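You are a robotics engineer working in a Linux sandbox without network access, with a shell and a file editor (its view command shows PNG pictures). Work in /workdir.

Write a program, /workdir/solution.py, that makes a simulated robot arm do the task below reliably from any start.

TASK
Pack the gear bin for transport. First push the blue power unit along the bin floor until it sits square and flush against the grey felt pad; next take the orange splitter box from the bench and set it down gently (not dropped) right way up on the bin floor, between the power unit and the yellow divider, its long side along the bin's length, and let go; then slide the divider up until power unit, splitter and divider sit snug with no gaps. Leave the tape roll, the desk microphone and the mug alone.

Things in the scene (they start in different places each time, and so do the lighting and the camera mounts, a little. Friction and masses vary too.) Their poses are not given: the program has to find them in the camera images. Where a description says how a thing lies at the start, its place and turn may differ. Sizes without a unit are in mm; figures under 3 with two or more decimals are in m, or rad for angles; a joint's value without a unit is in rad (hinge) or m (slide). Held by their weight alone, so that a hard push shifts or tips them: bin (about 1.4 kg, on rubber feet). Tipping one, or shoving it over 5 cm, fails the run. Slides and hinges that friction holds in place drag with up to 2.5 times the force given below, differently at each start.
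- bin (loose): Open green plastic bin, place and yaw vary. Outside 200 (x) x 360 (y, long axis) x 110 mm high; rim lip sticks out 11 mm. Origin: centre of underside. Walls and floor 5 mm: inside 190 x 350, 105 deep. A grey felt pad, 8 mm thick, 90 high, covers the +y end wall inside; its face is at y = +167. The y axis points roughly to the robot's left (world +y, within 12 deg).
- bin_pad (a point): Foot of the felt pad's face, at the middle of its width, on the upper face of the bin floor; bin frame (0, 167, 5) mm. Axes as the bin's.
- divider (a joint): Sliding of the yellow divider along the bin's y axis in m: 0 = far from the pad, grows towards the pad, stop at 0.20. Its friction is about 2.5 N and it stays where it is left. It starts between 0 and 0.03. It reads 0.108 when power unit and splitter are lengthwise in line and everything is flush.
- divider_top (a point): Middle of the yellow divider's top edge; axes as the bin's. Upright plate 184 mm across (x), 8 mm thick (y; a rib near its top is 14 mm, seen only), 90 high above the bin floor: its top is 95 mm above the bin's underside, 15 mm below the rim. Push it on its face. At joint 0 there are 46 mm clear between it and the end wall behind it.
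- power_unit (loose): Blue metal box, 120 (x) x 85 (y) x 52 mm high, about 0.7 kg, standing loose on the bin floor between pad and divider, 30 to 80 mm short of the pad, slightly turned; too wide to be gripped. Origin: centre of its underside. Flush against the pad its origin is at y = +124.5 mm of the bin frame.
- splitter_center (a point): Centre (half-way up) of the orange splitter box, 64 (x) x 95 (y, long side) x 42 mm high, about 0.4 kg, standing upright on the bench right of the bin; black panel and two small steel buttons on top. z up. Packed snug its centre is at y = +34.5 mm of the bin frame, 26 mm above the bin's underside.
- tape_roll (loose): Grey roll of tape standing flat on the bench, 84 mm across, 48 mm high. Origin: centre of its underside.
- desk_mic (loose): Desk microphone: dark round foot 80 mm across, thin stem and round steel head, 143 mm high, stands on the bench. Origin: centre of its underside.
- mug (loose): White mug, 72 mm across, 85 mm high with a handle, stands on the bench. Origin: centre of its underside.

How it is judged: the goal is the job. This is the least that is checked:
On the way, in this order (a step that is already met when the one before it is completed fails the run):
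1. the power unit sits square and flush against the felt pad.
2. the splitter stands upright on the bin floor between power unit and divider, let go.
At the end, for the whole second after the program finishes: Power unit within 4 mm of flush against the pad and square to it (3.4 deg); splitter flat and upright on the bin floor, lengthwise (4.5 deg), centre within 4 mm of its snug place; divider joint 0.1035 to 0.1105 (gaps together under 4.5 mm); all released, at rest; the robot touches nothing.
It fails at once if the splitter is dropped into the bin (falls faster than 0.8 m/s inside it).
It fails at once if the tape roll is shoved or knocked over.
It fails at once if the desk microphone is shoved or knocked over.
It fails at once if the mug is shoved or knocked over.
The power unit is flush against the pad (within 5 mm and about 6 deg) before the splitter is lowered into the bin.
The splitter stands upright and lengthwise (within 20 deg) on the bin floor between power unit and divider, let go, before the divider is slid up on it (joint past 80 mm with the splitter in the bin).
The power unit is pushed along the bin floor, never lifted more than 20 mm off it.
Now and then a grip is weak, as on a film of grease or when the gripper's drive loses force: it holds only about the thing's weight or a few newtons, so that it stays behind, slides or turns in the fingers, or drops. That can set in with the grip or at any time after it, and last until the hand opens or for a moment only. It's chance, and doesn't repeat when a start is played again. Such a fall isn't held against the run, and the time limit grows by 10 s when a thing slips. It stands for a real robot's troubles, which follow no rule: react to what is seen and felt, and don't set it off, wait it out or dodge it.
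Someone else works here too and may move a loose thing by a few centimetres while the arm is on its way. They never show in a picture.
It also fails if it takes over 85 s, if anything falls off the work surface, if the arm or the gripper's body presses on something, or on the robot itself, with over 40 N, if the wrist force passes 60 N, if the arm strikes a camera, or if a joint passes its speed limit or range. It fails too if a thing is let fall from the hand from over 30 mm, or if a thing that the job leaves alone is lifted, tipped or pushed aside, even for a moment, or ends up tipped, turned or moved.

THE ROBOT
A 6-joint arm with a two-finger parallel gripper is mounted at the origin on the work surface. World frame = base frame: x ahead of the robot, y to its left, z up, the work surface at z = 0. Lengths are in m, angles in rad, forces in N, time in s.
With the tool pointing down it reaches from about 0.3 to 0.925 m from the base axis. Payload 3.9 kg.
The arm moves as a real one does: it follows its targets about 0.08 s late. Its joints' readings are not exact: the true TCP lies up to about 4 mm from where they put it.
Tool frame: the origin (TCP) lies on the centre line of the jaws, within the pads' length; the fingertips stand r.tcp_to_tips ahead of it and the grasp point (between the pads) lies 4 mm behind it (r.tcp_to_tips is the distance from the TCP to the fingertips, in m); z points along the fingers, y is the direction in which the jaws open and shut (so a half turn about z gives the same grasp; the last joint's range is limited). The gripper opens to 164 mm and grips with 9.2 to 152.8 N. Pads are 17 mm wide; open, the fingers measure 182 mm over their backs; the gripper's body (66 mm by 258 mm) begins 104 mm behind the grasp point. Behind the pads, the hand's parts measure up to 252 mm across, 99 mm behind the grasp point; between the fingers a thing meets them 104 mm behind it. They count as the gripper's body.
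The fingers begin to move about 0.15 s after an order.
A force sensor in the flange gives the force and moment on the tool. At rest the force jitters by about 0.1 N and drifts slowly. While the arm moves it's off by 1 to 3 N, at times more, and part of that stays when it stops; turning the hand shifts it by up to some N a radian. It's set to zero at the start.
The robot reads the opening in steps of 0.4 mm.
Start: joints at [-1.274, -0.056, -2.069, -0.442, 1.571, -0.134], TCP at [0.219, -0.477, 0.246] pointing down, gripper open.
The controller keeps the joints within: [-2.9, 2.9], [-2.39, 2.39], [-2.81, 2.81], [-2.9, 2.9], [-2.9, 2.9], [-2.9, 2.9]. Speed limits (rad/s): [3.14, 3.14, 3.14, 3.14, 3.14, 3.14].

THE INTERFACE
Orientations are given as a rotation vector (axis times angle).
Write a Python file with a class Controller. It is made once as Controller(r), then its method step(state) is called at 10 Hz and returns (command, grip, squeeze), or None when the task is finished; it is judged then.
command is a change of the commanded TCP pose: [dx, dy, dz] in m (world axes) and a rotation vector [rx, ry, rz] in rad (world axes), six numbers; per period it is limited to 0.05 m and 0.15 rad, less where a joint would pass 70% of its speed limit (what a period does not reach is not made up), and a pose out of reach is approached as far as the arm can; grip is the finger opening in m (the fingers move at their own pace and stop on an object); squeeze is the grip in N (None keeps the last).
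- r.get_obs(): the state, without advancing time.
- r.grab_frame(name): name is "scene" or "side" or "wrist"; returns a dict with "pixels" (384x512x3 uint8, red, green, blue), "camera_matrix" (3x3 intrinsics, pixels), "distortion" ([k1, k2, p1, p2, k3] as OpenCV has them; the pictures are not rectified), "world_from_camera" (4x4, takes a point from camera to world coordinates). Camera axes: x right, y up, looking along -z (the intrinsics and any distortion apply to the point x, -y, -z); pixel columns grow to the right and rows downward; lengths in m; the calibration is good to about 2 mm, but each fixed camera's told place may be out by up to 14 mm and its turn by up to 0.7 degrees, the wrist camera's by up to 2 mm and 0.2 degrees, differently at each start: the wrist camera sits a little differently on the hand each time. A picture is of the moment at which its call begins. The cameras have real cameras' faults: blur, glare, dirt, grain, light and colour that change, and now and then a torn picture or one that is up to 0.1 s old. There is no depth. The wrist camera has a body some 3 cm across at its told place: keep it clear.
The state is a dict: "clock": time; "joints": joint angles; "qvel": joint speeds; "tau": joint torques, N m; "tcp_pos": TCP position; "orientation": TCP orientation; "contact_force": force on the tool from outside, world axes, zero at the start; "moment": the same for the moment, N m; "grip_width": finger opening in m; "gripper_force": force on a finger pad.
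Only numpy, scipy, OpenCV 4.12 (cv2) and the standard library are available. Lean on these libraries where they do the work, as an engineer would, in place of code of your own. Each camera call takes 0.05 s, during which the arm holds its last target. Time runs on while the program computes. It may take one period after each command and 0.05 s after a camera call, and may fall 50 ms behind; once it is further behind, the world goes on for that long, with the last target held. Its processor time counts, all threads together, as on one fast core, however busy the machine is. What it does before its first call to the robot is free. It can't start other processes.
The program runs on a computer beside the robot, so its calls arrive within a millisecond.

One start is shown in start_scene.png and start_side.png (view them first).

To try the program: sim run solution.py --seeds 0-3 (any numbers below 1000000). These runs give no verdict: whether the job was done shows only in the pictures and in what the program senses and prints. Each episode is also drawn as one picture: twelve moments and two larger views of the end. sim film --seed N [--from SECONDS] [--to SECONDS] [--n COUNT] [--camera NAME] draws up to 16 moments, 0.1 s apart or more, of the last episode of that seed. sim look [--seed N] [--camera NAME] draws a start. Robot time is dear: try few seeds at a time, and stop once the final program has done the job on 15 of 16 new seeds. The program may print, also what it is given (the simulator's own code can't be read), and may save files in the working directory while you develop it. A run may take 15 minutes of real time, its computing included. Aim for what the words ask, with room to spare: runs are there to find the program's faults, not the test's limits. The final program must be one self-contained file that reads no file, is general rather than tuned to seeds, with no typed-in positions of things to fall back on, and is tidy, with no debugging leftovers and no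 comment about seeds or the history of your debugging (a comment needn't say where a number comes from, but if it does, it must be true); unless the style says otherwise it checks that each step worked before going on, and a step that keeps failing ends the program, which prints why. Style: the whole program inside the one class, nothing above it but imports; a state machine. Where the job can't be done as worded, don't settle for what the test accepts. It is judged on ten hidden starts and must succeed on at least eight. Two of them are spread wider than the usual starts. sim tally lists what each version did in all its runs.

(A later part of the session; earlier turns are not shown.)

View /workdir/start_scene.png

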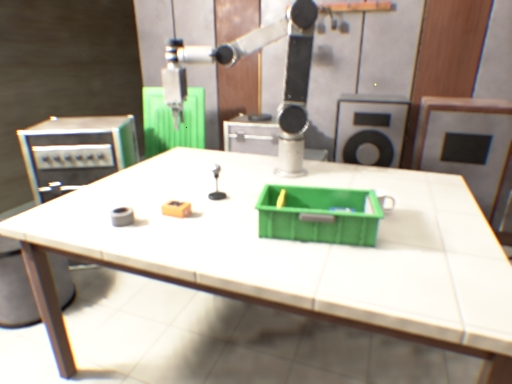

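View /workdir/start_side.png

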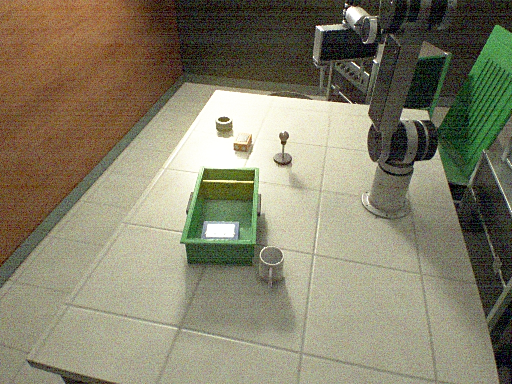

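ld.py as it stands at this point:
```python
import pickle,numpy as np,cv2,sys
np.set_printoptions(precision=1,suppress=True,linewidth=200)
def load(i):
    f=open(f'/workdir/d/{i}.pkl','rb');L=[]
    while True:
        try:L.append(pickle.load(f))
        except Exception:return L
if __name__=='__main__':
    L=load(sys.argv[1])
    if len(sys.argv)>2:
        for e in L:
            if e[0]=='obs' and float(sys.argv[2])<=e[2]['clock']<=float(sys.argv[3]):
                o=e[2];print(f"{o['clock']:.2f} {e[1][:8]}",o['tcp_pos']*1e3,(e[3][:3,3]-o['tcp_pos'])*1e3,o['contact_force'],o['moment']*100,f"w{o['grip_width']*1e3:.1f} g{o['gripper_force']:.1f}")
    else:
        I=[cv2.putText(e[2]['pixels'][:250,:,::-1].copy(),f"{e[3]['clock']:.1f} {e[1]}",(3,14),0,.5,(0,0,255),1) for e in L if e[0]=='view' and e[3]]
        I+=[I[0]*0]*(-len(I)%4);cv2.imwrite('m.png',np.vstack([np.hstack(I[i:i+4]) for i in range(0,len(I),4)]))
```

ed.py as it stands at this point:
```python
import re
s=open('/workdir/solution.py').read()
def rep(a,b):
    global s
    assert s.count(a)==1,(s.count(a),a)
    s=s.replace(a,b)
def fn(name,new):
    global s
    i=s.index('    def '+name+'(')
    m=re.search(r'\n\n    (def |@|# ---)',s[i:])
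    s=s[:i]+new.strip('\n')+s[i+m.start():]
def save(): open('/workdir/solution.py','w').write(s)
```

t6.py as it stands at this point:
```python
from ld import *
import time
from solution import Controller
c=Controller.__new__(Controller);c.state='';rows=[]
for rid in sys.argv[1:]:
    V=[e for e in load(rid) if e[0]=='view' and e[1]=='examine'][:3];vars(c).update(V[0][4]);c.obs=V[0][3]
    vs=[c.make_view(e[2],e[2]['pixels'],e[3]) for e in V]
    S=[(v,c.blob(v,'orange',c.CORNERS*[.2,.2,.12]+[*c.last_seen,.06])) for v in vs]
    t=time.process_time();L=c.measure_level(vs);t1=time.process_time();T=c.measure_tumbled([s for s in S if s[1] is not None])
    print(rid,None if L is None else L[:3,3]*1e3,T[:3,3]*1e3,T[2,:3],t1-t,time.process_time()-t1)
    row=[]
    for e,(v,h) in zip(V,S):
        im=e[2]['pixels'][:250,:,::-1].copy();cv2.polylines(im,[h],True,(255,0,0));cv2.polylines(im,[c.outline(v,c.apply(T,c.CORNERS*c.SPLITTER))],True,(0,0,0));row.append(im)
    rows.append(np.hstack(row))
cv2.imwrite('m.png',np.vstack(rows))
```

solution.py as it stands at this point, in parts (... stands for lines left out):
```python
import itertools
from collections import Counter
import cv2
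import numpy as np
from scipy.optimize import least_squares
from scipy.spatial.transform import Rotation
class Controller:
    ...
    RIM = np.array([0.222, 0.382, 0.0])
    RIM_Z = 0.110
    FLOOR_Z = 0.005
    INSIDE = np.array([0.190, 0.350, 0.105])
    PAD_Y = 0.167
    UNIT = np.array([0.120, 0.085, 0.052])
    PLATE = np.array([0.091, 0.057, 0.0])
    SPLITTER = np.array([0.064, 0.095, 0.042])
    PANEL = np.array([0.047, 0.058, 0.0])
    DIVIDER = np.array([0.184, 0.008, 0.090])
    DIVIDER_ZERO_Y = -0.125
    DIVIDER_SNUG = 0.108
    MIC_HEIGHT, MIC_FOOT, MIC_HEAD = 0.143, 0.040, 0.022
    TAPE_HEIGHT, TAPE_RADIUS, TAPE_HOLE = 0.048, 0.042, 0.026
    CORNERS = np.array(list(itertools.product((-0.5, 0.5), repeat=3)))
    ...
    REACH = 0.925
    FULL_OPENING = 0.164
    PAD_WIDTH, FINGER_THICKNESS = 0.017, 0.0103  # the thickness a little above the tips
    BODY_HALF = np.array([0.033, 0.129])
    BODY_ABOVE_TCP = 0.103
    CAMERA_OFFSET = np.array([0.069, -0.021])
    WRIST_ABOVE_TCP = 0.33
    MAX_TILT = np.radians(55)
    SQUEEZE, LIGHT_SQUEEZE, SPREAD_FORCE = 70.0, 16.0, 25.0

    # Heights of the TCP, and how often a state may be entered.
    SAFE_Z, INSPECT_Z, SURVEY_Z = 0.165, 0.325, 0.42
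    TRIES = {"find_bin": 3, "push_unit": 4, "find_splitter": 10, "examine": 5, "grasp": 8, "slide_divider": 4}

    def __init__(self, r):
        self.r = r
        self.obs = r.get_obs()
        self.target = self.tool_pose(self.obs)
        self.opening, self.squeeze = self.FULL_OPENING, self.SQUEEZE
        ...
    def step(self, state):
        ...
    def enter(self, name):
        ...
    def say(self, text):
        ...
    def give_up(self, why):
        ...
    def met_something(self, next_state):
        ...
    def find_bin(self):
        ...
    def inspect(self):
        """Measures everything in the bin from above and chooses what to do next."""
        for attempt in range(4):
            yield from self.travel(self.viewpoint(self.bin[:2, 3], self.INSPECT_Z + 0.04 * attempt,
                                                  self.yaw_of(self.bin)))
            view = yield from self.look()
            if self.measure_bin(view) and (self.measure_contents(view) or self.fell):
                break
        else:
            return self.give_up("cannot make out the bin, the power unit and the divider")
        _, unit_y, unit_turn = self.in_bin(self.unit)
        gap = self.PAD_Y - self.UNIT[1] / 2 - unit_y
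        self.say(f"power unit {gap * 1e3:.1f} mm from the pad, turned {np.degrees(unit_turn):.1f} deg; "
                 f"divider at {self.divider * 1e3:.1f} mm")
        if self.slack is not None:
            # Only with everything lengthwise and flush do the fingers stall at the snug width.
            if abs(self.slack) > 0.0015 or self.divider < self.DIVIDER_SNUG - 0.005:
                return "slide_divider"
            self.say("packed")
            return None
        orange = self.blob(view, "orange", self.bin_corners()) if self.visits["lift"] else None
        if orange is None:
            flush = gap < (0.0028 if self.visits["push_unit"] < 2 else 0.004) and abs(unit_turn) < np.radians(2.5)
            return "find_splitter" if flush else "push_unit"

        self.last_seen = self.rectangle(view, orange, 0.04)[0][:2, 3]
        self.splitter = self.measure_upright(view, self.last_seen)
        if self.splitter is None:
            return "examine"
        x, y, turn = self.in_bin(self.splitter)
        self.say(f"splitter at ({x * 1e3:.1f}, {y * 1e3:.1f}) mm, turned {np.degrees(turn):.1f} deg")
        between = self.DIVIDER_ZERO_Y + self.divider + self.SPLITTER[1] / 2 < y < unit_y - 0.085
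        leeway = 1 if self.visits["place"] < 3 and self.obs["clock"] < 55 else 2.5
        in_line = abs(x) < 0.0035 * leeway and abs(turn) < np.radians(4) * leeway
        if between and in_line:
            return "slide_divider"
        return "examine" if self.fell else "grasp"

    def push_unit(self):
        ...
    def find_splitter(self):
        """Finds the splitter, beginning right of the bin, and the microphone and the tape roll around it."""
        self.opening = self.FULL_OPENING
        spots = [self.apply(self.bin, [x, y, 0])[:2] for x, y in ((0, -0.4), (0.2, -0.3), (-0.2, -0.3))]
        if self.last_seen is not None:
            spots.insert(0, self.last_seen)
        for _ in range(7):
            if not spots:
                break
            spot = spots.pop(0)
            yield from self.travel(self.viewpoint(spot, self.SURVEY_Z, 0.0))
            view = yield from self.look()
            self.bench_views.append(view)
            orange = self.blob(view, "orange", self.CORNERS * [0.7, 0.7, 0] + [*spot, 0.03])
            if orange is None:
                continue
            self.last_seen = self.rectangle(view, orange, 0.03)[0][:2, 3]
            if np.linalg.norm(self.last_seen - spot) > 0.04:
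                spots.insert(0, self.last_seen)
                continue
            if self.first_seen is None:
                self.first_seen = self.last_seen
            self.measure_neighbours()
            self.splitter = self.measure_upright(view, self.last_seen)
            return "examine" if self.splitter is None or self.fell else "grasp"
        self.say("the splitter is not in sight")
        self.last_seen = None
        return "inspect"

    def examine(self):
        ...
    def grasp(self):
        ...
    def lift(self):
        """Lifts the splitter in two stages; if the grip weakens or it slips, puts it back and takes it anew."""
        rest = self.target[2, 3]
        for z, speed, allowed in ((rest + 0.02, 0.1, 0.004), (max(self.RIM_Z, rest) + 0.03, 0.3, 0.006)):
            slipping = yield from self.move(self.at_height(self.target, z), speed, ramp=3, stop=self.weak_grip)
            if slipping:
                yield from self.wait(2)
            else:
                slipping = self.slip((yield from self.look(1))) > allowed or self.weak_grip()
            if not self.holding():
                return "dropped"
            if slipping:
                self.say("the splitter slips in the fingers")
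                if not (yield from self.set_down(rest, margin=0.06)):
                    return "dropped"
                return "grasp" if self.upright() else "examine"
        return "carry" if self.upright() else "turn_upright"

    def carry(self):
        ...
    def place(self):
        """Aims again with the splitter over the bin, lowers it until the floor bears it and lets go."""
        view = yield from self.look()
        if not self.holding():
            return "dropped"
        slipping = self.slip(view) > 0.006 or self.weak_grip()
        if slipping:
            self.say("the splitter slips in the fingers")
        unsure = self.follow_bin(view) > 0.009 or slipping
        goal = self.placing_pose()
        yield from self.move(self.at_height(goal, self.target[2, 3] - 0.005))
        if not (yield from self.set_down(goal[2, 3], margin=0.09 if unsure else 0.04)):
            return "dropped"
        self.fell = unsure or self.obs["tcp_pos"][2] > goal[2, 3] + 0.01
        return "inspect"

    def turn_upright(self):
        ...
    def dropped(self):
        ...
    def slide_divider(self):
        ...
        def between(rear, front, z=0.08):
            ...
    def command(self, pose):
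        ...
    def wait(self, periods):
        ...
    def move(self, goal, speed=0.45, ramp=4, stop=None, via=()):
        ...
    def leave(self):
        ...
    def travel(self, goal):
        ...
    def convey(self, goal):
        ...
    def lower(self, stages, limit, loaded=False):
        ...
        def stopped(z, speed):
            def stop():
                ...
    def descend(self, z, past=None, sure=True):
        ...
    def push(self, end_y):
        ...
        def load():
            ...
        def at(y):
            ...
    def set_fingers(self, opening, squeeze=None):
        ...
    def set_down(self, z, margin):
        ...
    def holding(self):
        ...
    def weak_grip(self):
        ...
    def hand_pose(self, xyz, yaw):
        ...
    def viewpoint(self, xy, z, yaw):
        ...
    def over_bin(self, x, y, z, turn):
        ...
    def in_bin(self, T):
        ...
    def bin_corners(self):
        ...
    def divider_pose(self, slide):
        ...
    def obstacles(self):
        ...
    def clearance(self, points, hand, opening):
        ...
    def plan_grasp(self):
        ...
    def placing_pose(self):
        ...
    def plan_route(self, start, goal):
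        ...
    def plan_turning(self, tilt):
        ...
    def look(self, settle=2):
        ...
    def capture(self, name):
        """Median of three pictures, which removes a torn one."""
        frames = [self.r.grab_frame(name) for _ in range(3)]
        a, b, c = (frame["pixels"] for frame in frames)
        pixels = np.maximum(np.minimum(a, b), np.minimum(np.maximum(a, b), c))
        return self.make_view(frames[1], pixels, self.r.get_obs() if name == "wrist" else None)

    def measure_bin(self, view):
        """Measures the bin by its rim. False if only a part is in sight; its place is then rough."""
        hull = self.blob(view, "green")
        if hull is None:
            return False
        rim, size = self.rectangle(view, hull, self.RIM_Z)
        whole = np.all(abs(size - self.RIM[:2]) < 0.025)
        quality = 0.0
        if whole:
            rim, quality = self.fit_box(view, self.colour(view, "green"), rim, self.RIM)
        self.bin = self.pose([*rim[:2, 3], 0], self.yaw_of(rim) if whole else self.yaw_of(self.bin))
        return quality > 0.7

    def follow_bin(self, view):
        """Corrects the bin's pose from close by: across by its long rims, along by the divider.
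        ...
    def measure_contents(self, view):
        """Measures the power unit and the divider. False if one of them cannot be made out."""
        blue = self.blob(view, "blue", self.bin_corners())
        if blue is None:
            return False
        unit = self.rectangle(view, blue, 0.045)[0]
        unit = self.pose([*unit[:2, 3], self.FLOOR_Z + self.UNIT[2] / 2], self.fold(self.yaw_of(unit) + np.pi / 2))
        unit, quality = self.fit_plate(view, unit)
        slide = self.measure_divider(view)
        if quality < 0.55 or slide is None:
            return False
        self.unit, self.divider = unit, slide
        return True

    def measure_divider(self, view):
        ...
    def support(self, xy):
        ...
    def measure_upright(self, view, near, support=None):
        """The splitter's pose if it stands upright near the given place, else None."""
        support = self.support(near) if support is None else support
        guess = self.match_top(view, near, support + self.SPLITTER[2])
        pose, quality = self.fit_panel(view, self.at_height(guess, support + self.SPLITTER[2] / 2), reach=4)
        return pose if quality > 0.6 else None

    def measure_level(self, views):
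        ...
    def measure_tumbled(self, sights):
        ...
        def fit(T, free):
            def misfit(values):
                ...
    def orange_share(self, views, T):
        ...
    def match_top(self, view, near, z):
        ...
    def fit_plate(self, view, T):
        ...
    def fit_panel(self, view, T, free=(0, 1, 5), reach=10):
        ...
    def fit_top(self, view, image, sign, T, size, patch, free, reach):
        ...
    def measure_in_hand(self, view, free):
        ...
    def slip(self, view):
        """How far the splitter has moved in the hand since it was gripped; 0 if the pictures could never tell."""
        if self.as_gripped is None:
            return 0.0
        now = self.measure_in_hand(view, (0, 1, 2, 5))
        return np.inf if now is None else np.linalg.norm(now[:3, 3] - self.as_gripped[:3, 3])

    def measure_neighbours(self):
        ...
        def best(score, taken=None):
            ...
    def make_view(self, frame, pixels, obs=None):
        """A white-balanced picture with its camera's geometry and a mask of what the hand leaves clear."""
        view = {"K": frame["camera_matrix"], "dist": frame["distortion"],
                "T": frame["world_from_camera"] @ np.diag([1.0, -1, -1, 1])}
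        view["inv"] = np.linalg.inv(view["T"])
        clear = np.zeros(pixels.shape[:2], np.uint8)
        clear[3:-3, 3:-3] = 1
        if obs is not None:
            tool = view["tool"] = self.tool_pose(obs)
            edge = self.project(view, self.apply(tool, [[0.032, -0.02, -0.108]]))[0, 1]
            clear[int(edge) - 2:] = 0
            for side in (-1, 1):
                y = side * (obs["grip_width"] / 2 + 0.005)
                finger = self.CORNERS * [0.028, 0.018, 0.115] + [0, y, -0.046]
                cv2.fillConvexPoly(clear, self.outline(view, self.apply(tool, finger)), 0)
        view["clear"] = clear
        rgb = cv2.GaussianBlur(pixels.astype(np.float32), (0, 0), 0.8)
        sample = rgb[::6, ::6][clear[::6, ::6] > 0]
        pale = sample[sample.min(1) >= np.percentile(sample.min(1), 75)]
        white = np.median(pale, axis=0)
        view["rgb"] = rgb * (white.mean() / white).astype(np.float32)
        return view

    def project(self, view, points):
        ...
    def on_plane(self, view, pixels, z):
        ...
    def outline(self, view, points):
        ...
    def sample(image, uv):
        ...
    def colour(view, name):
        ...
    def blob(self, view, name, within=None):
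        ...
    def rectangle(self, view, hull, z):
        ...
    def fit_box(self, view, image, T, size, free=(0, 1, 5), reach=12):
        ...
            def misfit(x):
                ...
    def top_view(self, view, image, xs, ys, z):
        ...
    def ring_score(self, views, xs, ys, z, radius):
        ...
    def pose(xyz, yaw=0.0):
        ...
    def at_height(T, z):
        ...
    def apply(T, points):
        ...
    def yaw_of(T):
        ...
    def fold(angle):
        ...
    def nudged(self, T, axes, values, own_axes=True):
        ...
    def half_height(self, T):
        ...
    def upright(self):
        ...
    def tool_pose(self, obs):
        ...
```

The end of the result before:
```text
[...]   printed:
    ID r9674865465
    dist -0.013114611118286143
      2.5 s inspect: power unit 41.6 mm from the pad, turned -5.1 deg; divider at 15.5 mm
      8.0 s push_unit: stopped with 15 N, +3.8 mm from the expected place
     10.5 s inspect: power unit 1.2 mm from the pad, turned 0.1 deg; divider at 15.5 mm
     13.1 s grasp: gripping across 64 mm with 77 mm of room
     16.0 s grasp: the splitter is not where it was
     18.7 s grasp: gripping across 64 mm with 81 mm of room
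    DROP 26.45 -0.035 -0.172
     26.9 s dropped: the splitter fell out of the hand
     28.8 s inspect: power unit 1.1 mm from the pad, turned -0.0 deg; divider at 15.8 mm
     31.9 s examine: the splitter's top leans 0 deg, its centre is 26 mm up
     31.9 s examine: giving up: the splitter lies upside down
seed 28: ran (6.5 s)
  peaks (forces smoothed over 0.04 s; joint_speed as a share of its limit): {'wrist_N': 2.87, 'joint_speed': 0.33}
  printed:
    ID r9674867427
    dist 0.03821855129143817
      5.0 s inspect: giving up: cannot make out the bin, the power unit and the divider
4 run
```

```bash
cd /workdir; python3 ld.py r9674865480 35.6 38.4 | cut -c1-130;python3 ld.py r9674955967 76.6 77.9 | cut -c1-130; python3 - <<'E'
from ld import *
from solution import Controller
c=Controller.__new__(Controller)
V=[e for e in load('r9674865480') if e[0]=='view' and e[3] and 34<e[3]['clock']<38]
for e in V:
    vars(c).update(e[4]);v=c.make_view(e[2],e[2]['pixels'],e[3])
    if e[3]['gripper_force']>1:
        T,q=c.fit_panel(v,v['tool']@c.in_hand,(0,1,2,5));print(e[1],(np.linalg.inv(v['tool'])@T)[:3,3]*1e3,q)
r1=[e[2]['pixels'][:250,:,::-1] for e in V][:4];r1+=[r1[0]*0]*(4-len(r1))
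V=[e for e in load('r9674867427') if e[0]=='view' and e[3]]
r2=[e[2]['pixels'][:250,:,::-1] for e in V];r3=[]
for e in V:
    vars(c).update(e[4]);v=c.make_view(e[2],e[2]['pixels'],e[3]);print(c.measure_bin(v),c.measure_contents(v),c.measure_divider(v),c.rectangle(v,c.blob(v,'green'),.11)[1]*1e3)
    r3.append(np.uint8(255*np.dstack([c.colour(v,k)[:250] for k in('blue','green','yellow')])))
r4=[e[2]['pixels'][:250,:,::-1] for e in load('r9674865465') if e[0]=='view' and e[3]][-4:]
r5=[e[2]['pixels'][:250,:,::-1] for e in load('r9674955967') if e[0]=='view' and e[3] and e[1] in('examine','place')];r5=r5[:3]+r5[-1:]
cv2.imwrite('m.png',np.vstack([np.hstack(r) for r in(r1,r2,r3,r4,r5)]))
E
```

View /workdir/m.png

```text
35.60 grasp [553.1  99.   53.5] [-0.2  0.3 -2.3] [-0.   0.6  0.4] [ 2.2 -1.2 -0.8] w82.2 g0.0
35.70 grasp [553.1  98.9  51.2] [-0.2  0.4 -2.2] [0.2 0.9 0.1] [ 2.5 -1.1  0.1] w82.2 g0.0
35.80 grasp [553.4  98.9  47.4] [-0.5  0.4 -5.8] [0.3 0.6 1.6] [ 1.8 -3.1  0.4] w82.2 g0.0
35.90 grasp [553.1  98.9  40.1] [-0.2  0.4 -5.7] [0.3 0.5 0.8] [ 1.5 -1.6 -1.5] w82.2 g0.0
36.00 grasp [552.9  98.9  32.5] [-0.1  0.4 -5.5] [-0.   1.1  0.4] [ 1.5 -0.6 -0.2] w82.2 g0.0
36.10 grasp [552.4  98.8  27.4] [ 0.4  0.5 -0.4] [-0.3  1.1 -1.2] [3.  2.2 1.2] w82.2 g0.0
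36.20 grasp [552.7  98.8  27.2] [ 0.1  0.5 -0.2] [0.2 1.1 0.4] [ 2.7 -2.6  0.6] w78.6 g0.0
36.30 grasp [552.7  98.8  27.2] [ 0.2  0.5 -0.2] [-1.3  1.1  0.9] [ 2.2 11.5  0.3] w65.8 g0.0
36.40 grasp [552.7  98.8  27.2] [ 0.1  0.5 -0.2] [ 0.5  0.9 -1.3] [  1.5 -11.8  -0.1] w63.4 g70.0
36.50 grasp [552.7  98.8  27.2] [ 0.1  0.5 -0.2] [ 0.4  1.3 -1.4] [  1.6 -12.    0.4] w63.4 g70.0
36.75 lift [552.4  98.8  28.1] [0.5 0.5 2.2] [ 0.6  0.9 -3.9] [ 1.9 -4.5 -0.8] w63.4 g70.0
36.85 lift [551.8  98.8  32.1] [1.1 0.5 4.9] [-0.6  0.7 -4.5] [-0.2  3.6  1. ] w63.4 g70.0
36.95 lift [552.5  98.8  39.2] [0.4 0.5 4.5] [ 0.   0.9 -3.2] [-0.2 -2.7 -0.1] w63.4 g70.0
37.05 lift [553.   98.8  45.3] [-0.2  0.5  1.7] [ 1.   0.8 -2.4] [-0.2 -4.4 -0.5] w63.4 g70.0
37.15 lift [553.2  98.8  47.7] [-0.3  0.4 -0.7] [ 0.7  1.2 -2.4] [ 1.1 -2.7 -0.6] w63.4 g70.0
37.40 lift [553.3  98.9  46.9] [-0.4  0.4 -3.6] [-0.1  0.4 -2.9] [ 0.1  2.1 -0.2] w63.8 g16.0
37.50 lift [554.1  98.9  43.8] [-1.2  0.4 -4.3] [ 0.9  0.7 -2. ] [ 3.1 -5.6 -0.5] w63.8 g16.0
37.60 lift [553.6  98.9  39.5] [-0.8  0.4 -3.8] [-0.3  1.3 -3.3] [ 2.1 -0.7  1.4] w63.8 g16.0
37.70 lift [553.4  98.9  35.5] [-0.5  0.4 -3.5] [-0.2  1.3 -2.9] [ 3.2 -1.5  1.2] w63.8 g16.0
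37.80 lift [553.   98.8  32.3] [-0.1  0.5 -1.5] [-0.   1.2 -3.7] [ 2.8  0.3 -0. ] w63.8 g16.0
37.90 lift [553.1  98.8  31.1] [-0.2  0.4 -1.4] [-0.1  0.6 -2.9] [ 1.8 -1.9  0.1] w63.8 g16.0
38.00 lift [553.1  98.8  30. ] [-0.3  0.4 -1.5] [-0.2  0.5 -2.5] [ 2.8 -1.7  0.2] w63.8 g16.0
38.10 lift [553.1  98.8  28.8] [-0.2  0.4 -1.5] [ 0.1  0.7 -2. ] [ 3.9 -2.4  0.1] w63.8 g16.0
38.20 lift [553.1  98.8  27.6] [-0.2  0.5 -1.5] [-0.3  0.6 -2.4] [ 3.1 -0.6  0.9] w63.8 g16.0
38.30 lift [553.8  98.9  27.2] [-1.   0.4 -2.3] [-5.3  0.9 15.5] [  0.1 196.1   3. ] w63.8 g15.9
38.40 lift [554.1  98.9  27.2] [-1.2  0.4 -0. ] [2.6 1.5 1.4] [ 11.4 -39.3  -1. ] w63.8 g16.0
76.64 place [537.7  32.6  72.8] [-0.2  0.4 -5.7] [-0.   0.7 -5.8] [ 1.2  1.6 -0.8] w63.4 g70.0
76.74 place [537.9  32.6  66.5] [-0.4  0.4 -3.7] [-0.4  0.4 -4.1] [ 1.2 -1.9  0.1] w63.8 g16.0
76.84 place [538.1  32.6  62.3] [-0.6  0.4 -3.9] [ 0.1  0.2 -3.2] [ 2.4 -2.2 -1.9] w63.8 g16.0
76.94 place [538.   32.6  57.9] [-0.5  0.4 -3.9] [-0.5  0.2 -4.1] [2.  4.3 0.5] w63.8 g16.0
77.04 place [537.9  32.6  53.4] [-0.4  0.4 -3.8] [ 0.1  0.1 -3.6] [ 0.9 -2.8 -0.7] w63.8 g16.0
77.14 place [537.8  32.6  49. ] [-0.3  0.4 -3.8] [-0.1  0.6 -3.9] [ 0.9 -3.  -1.4] w63.8 g16.0
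77.24 place [537.7  32.6  44.5] [-0.2  0.4 -3.7] [ 0.1  0.1 -3.9] [ 0.9 -2.  -0.7] w63.8 g16.0
77.34 place [537.7  32.6  40.1] [-0.2  0.4 -3.6] [ 0.3  0.6 -3.4] [ 1.7 -1.5 -2.4] w63.8 g16.0
77.44 place [537.7  32.6  35.7] [-0.2  0.4 -3.6] [-0.3 -0.  -3.9] [ 1.2 -2.3 -0.1] w63.8 g16.0
77.54 place [539.7  32.5  34.4] [-2.2  0.5 -3.5] [-9.3  1.2 29.8] [ 17.2 300.6  -2.7] w63.8 g16.0
77.64 place [539.7  32.5  34.5] [-2.2  0.5 -0.1] [ 1.7 -0.2  4.3] [ -6.  -70.    0.3] w63.8 g16.0
77.74 place [538.   32.6  34.7] [-0.5  0.4 -0.2] [ 0.6  0.1 -1.3] [ -2.9 -30.2  -0.6] w63.8 g16.0
77.84 place [537.6  32.6  34.6] [-0.1  0.4 -0.2] [-0.   0.3 -0.5] [-1.2 -1.5 -0.9] w67.0 g0.0
grasp [-4.2 -0.4 11.4] 1.0
lift [-2.4 -1.   6.1] 1.0
False False None [113.4 225.5]
False False None [159.9 328.9]
False False None [211.2 281.1]
False False None [182.3 399.3]
```

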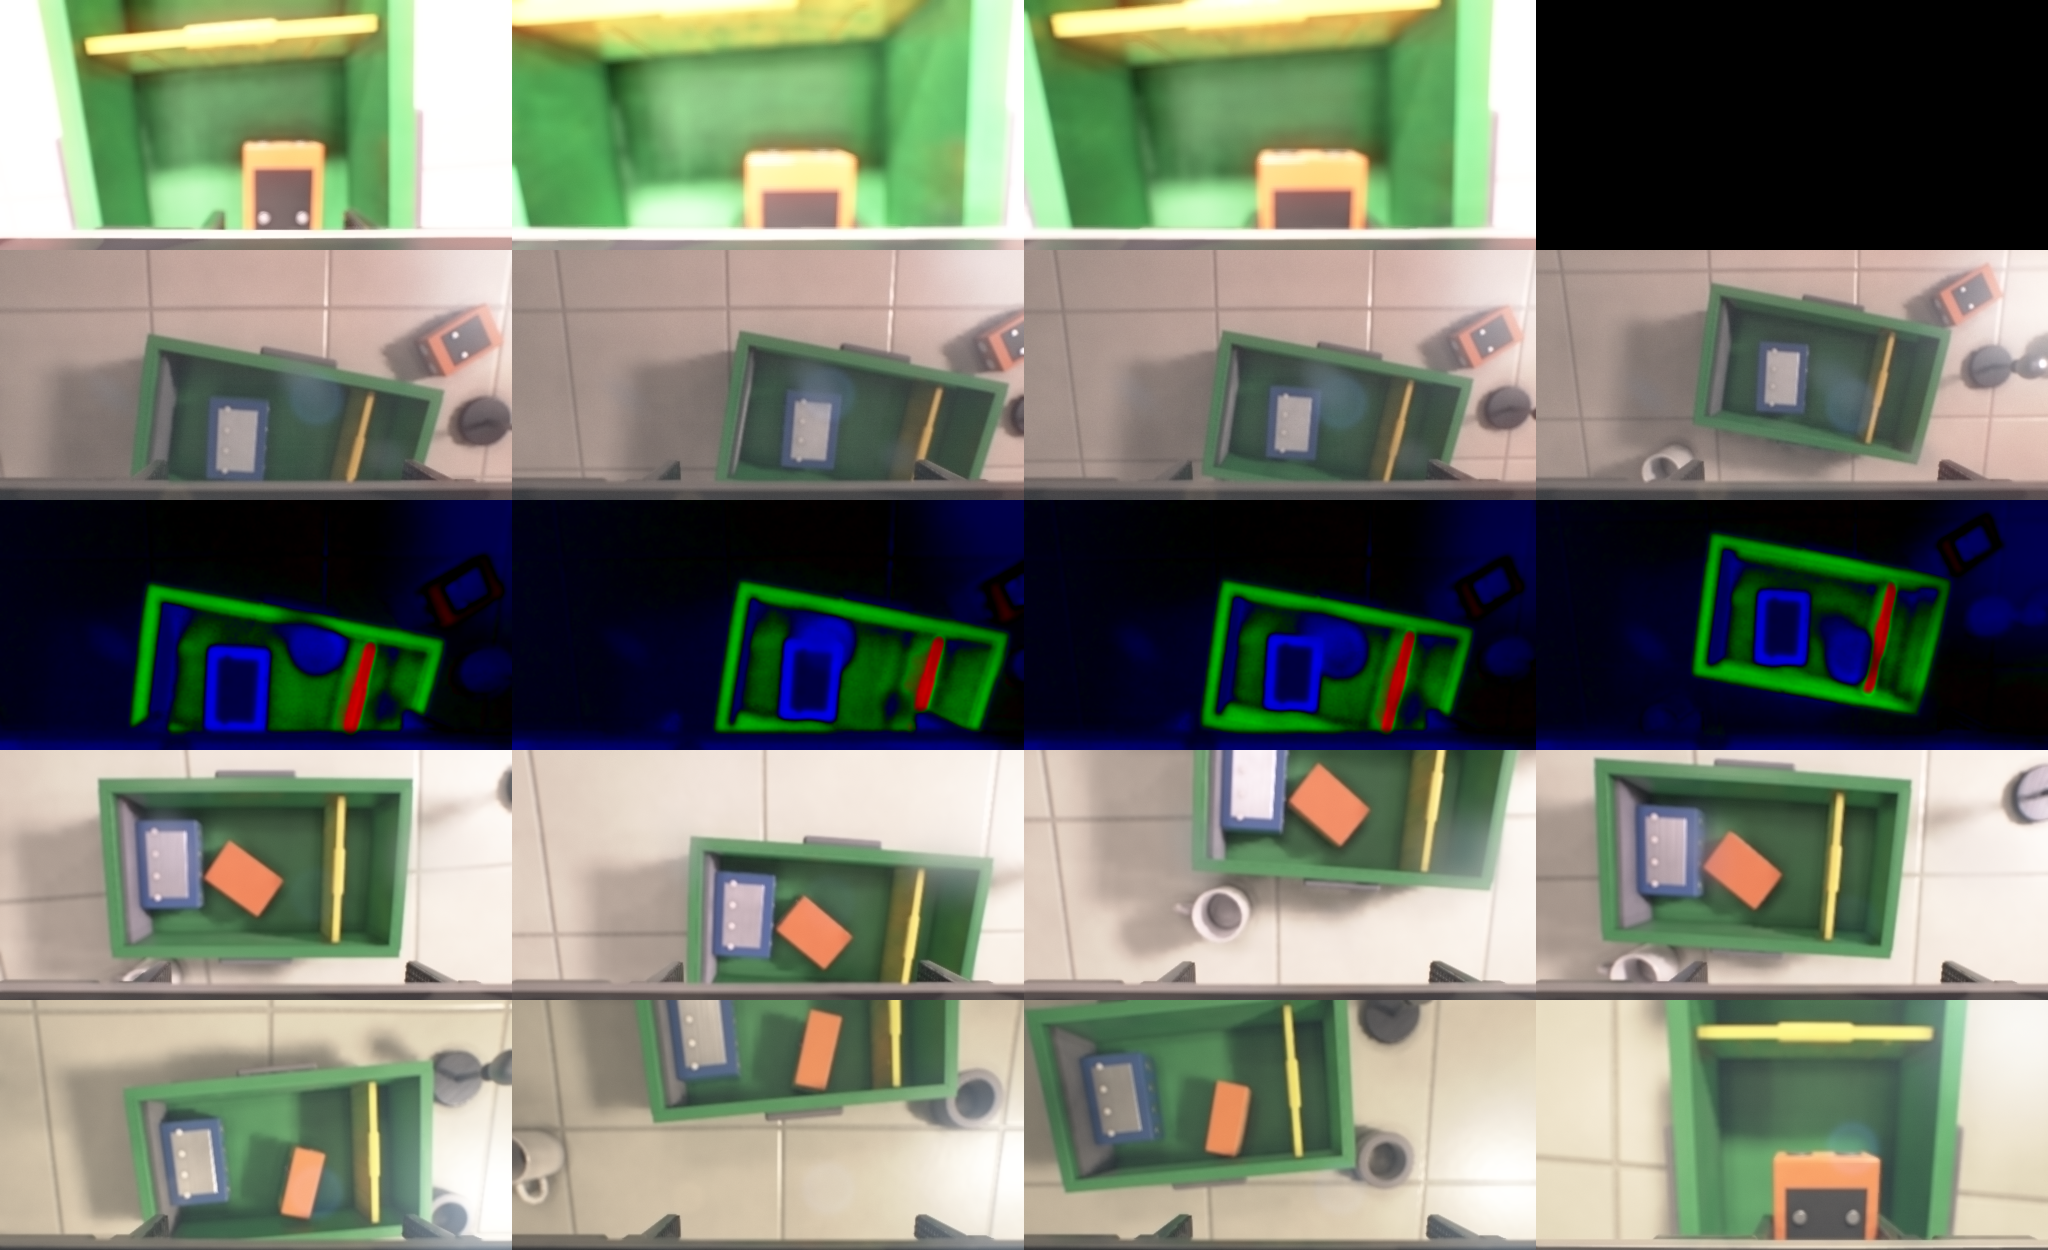

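```bash
cd /workdir; python3 - <<'E'
from ed import *
import ed
rep('''"""A white-balanced picture with its camera's geometry and a mask of what the hand leaves clear."""''','''"""A dehazed, white-balanced picture with its camera's geometry and a mask of what the hand leaves clear."""''')
rep('''        sample = rgb[::6, ::6][clear[::6, ::6] > 0]
''','''        haze = np.percentile(rgb[::4, ::4].min(2), 1)
        rgb = np.maximum(rgb - np.float32(max(haze - 15, 0)) * (1 - rgb / 255), 0)
        sample = rgb[::6, ::6][clear[::6, ::6] > 0]
''')
fn('measure_bin','''
    def measure_bin(self, view):
        """Measures the bin by its rim. False if it is not seen well, from above; its place is then rough."""
        aim, green = self.bin[:2, 3], self.colour(view, "green")
        rim = self.match_frame(view, green, aim, self.RIM_Z, self.RIM, self.INSIDE, hollow=False,
                               search=0.16, cell=0.004, yaws=np.arange(-45, 46, 3))
        rim, quality = self.fit_box(view, green, rim, self.RIM)
        self.bin = self.at_height(rim, 0.0)
        return quality > 0.7 and np.linalg.norm(rim[:2, 3] - aim) < 0.07
''')
rep('''        blue = self.blob(view, "blue", self.bin_corners())
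        if blue is None:
            return False
        unit = self.rectangle(view, blue, 0.045)[0]
        unit = self.pose([*unit[:2, 3], self.FLOOR_Z + self.UNIT[2] / 2], self.fold(self.yaw_of(unit) + np.pi / 2))
        unit, quality = self.fit_plate(view, unit)
''','''        top = self.FLOOR_Z + self.UNIT[2]
        unit = self.match_frame(view, self.colour(view, "blue"), self.apply(self.bin, [0, 0.05, 0])[:2], top,
                                self.UNIT, self.PLATE, search=0.1, cell=0.0025,
                                yaws=np.degrees(self.yaw_of(self.bin)) + np.arange(-40, 41, 4))
        unit, quality = self.fit_plate(view, self.at_height(unit, top - self.UNIT[2] / 2))
''')
rep('''self.match_top(view, near, support + self.SPLITTER[2])''','''self.match_frame(view, self.colour(view, "orange"), near, support + self.SPLITTER[2],
                                 self.SPLITTER, self.PANEL, search=0.05, cell=0.002, yaws=np.arange(-90, 90, 5))''')
fn('match_top','''
    def match_frame(self, view, image, near, z, outer, inner, search, cell, yaws, hollow=True):
        """Rough pose of a level rectangular frame at height z that is bright in the image, sought round `near`."""
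        border, half = int(search / cell), int((np.hypot(*outer[:2]) / 2 + 0.008) / cell)
        steps = cell * np.arange(-border - half, border + half + 1)
        flat, clear = self.top_view(view, image, near[0] + steps, near[1] + steps, z)
        grid = np.stack(np.meshgrid(steps, steps, indexing="ij"), -1)[border:-border, border:-border]
        matches = []
        for yaw in np.radians(yaws):
            x, y = np.moveaxis(abs(grid @ self.pose([0, 0, 0], yaw)[:2, :2]), -1, 0)
            hole, body, halo = ((x < size[0] / 2) & (y < size[1] / 2) for size in (inner, outer, outer + 0.024))
            template = sum(weight * part / part.sum() for weight, part in
                           ((1.0, body & ~hole), (-0.5, halo & ~body), (-0.5 * hollow, hole)))
            _, score, _, (j, i) = cv2.minMaxLoc(cv2.matchTemplate(flat * clear, np.float32(template), cv2.TM_CCORR))
            matches.append((score, i, j, yaw))
        _, i, j, yaw = max(matches)
        return self.pose([near[0] + cell * (i - border), near[1] + cell * (j - border), z], yaw)
''')
fn('blob','''
    def orange_hull(self, view, within):
        """Hull of the largest orange patch inside the outline of the world points `within`, or None."""
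        region = cv2.fillConvexPoly(np.zeros_like(view["clear"]), self.outline(view, within), 1) & view["clear"]
        orange = self.colour(view, "orange") * region
        threshold = max(0.55 * cv2.blur(orange, (5, 5)).max(), 0.3)
        mask = cv2.morphologyEx(np.uint8(orange > threshold), cv2.MORPH_OPEN, np.ones((2, 2), np.uint8))
        mask = cv2.morphologyEx(mask, cv2.MORPH_CLOSE, np.ones((9, 9), np.uint8))
        contours = cv2.findContours(mask, cv2.RETR_EXTERNAL, cv2.CHAIN_APPROX_NONE)[0]
        solid = [c for c in contours if cv2.contourArea(c) > 150 and min(cv2.minAreaRect(c)[1]) > 10]
        return cv2.convexHull(max(solid, key=cv2.contourArea)) if solid else None
''')
ed.s=ed.s.replace('self.blob(view, "orange", ','self.orange_hull(view, ')
fn('rectangle','''
    def middle(self, view, hull, z):
        """World x, y of the middle of a hull that lies at height z."""
        return np.array(cv2.minAreaRect(np.float32(self.on_plane(view, hull, z)[:, :2]))[0])
''')
rep("self.rectangle(view, orange, 0.04)[0][:2, 3]","self.middle(view, orange, 0.04)")
rep("self.rectangle(view, orange, 0.03)[0][:2, 3]","self.middle(view, orange, 0.03)")
rep('''        return np.inf if now is None else np.linalg.norm(now[:3, 3] - self.as_gripped[:3, 3])''','''        if now is None:
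            return np.inf
        # Depth comes from the panel's apparent width and is the least certain, so it counts for less.
        return np.linalg.norm((now[:3, 3] - self.as_gripped[:3, 3]) * [1, 1, 0.4])''')
rep('''        rest = self.target[2, 3]
        for z, speed, allowed in ((rest + 0.02, 0.1, 0.004), (max(self.RIM_Z, rest) + 0.03, 0.3, 0.006)):''','''        rest, allowed = self.target[2, 3], 0.003 + 0.001 * self.visits["lift"]
        for z, speed in ((rest + 0.02, 0.1), (max(self.RIM_Z, rest) + 0.03, 0.3)):''')
rep("self.slip(view) > 0.006","self.slip(view) > 0.004")
save()
E
cat > t7.py <<'E'
from ld import *
import glob,os,time
from solution import Controller
c=Controller.__new__(Controller);c.state=''
rng=np.random.default_rng(0)
def aug(p,k):
    p=p.astype(float)/255
    if k==1:p=(p**2.2*.75+.12)**(1/2.2)
    if k==2:p=np.clip(p**2.2*2.2,0,1)**(1/2.2)
    if k==3:p=np.clip(p*.45+rng.normal(0,.015,p.shape),0,1)
    return np.uint8(np.clip(p,0,1)*255)
seen=set();T0=[]
for f in sorted(glob.glob('d/r*.pkl'))[2:]:
    L=load(os.path.basename(f)[:-4]);V=[e for e in L if e[0]=='view' and e[3]]
    if not V:continue
    key=tuple(np.round(V[0][2]['world_from_camera'][:3,2],4))+tuple(np.round(V[0][4]['bin'][:2,3],1))
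    if key in seen:continue
    seen.add(key);out=f[2:13]
    I=[e for e in V if e[1]=='inspect'];F=[e for e in V if e[1]=='find_splitter'][:2]
    for e in(I[0],I[-1]):
        out+=' |';ref=None
        for k in range(4):
            vars(c).update(e[4]);t=time.process_time();v=c.make_view(e[2],aug(e[2]['pixels'],k),e[3]);a=c.measure_bin(v);b=c.measure_contents(v);T0.append(time.process_time()-t)
            r=np.r_[c.bin[:2,3],c.unit[:2,3],c.divider]*1e3 if b else None
            if k==0:ref=r;out+=f' {int(a)}{int(b)}'+(f' u{c.in_bin(c.unit)[1]*1e3:5.1f} d{c.divider*1e3:5.1f}' if b else '')
            else:out+=f' {int(a)}{int(b)}'+(f':{abs(r-ref).max():.1f}' if b and ref is not None else '')
    if F:
        out+=' |'
        for k in range(4):
            vars(c).update(F[-1][4]);c.bench_views=[c.make_view(e[2],aug(e[2]['pixels'],k),e[3]) for e in F];v=c.bench_views[-1]
            hs=[c.orange_hull(w,c.CORNERS*[.9,.9,0]+[*w['T'][:2,3],.03]) for w in c.bench_views];h=hs[-1]
            if h is None:out+=' NOHULL';continue
            c.first_seen=c.last_seen=c.middle(v,h,.03);T=c.measure_upright(v,c.last_seen);c.measure_neighbours()
            if k==0:ref=(T,c.mic,c.tape)
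            d=lambda a,b:'-' if a is None and b is None else 'X' if a is None or b is None else '%.0f'%(abs(a-b).max()*1e3)
            out+=f"  {'h' if hs[0] is not None else '_'}{d(T,ref[0]) if T is not None else 'NONE'},{d(c.mic,ref[1])},{d(c.tape,ref[2])}"
    print(out)
print(np.mean(T0))
E
OMP_NUM_THREADS=1 python3 t7.py; OMP_NUM_THREADS=1 sed -i 's/c.blob(v,.orange.,/c.orange_hull(v,/' t6.py; python3 t6.py r9401279257 r9401212286 r9401211539 r9401232742 r9674865465 r9674955967
```

```text
r8171042896 | 11 u 64.5 d 11.2 11:0.5 11:1.0 11:0.3 | 11 u123.3 d 11.6 11:0.8 11:0.5 11:0.1 |  h0,0,0  h1,1,1  h0,1,1  h3,1,2
r8171043686 | 01 u 61.3 d 12.0 01:0.6 11:1.9 01:0.1 | 11 u122.6 d 12.3 11:0.9 11:1.2 11:0.7 |  h0,0,0  h0,2,2  h0,1,2  h2,0,0
r8396660480 | 11 u 76.0 d 13.6 11:0.6 11:2.0 11:0.5 | 01 u124.7 d 13.5 01:0.4 01:1.8 01:0.4 |  h0,0,0  h0,3,0  h2,0,0  h2,1,1
r8630719497 | 01 u 87.5 d 11.6 01:0.8 01:0.7 01:0.2 | 11 u123.7 d106.4 11:0.4 11:1.6 11:0.4 |  h0,0,0  h0,2,2  h0,0,3  h0,0,3
r8630777735 | 11 u 62.2 d 24.0 11:0.8 11:0.7 11:0.4 | 11 u123.5 d105.8 11:0.9 11:0.4 11:0.4 |  h0,0,0  h0,2,3  h0,3,0  h16,0,0
r8837414958 | 01 u 56.0 d 17.4 01:0.7 01:0.4 01:0.4 | 11 u125.0 d106.7 11:0.6 11:0.7 11:0.2 |  h0,0,0  h1,2,2  h0,2,1  h1,0,0
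r8837495875 | 01 u 89.5 d  4.5 01:0.5 01:1.6 01:0.2 | 11 u123.0 d106.2 11:0.5 11:1.8 11:0.1 |  h0,0,0  h0,2,1  h0,2,2  h4,0,0
r8837549329 | 01 u 50.3 d  8.2 01:0.5 01:1.4 01:0.5 | 11 u123.4 d106.6 11:0.5 11:1.4 01:0.7 |  h0,0,0  h1,1,1  h1,2,1  h5,0,0
r8883115284 | 11 u 90.6 d 27.2 11:0.6 11:1.5 11:0.3 | 11 u124.1 d106.4 11:0.5 11:1.2 11:0.3 |  h0,0,0  h1,1,1  h1,2,1  h6,1,2
r8896724200 | 11 u 45.6 d  9.6 11:0.6 11:1.3 11:0.3 | 11 u124.6 d106.5 11:0.3 11:1.2 11:0.1 |  h0,0,0  h1,0,0  h3,2,1  h3,0,0
r9024840943 | 11 u 93.6 d 10.5 11:1.1 11:0.4 01:0.6 | 11 u124.4 d 10.8 11:0.8 11:0.3 11:0.4 |  h0,0,0  h1,2,2  h0,0,0  h5,1,1
r9024968510 | 01 u 87.2 d 22.1 01:0.2 11:7.9 01:0.4 | 11 u123.7 d 21.4 11:0.2 01:12.8 11:0.3 |  h0,0,0  h0,1,1  h2,2,6  h5,2,1
r9060199413 | 11 u 71.1 d 18.1 11:0.1 00 11:0.2 | 11 u121.9 d 17.1 11:0.1 00 11:0.4 |  h0,0,0  h1,2,1  hNONE,1,10  h1,2,1
r9674955967 | 11 u 72.0 d  3.2 11:0.3 11:0.6 01:0.3 | 11 u124.1 d106.5 11:0.5 11:1.6 01:0.2 |  h0,0,0  h0,1,1  h2,3,3  h1,0,3
0.15139035916071414
r9401279257 [553.9 102.   26. ] [550.8 101.8  26. ] [0. 0. 1.] 0.19342054400000008 0.31566685299999997
r9401212286 [670.  -73.7  21. ] [667.9 -73.3  21. ] [0. 0. 1.] 0.19394667300000012 0.31832788099999987
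r9401211539 None [ 572.5 -192.7   78. ] [0. 0. 1.] 0.41609000000000007 0.3384212609999997
r9401232742 None [613.4   3.1  52.5] [0. 1. 0.] 0.46227996000000005 0.3882017360000001
r9674865465 None [526.8 233.   26. ] [0. 0. 1.] 0.4907834270000002 0.35026019200000036
r9674955967 None [502.2 -20.7  37. ] [1. 0. 0.] 0.506841959 0.4165795389999998
```

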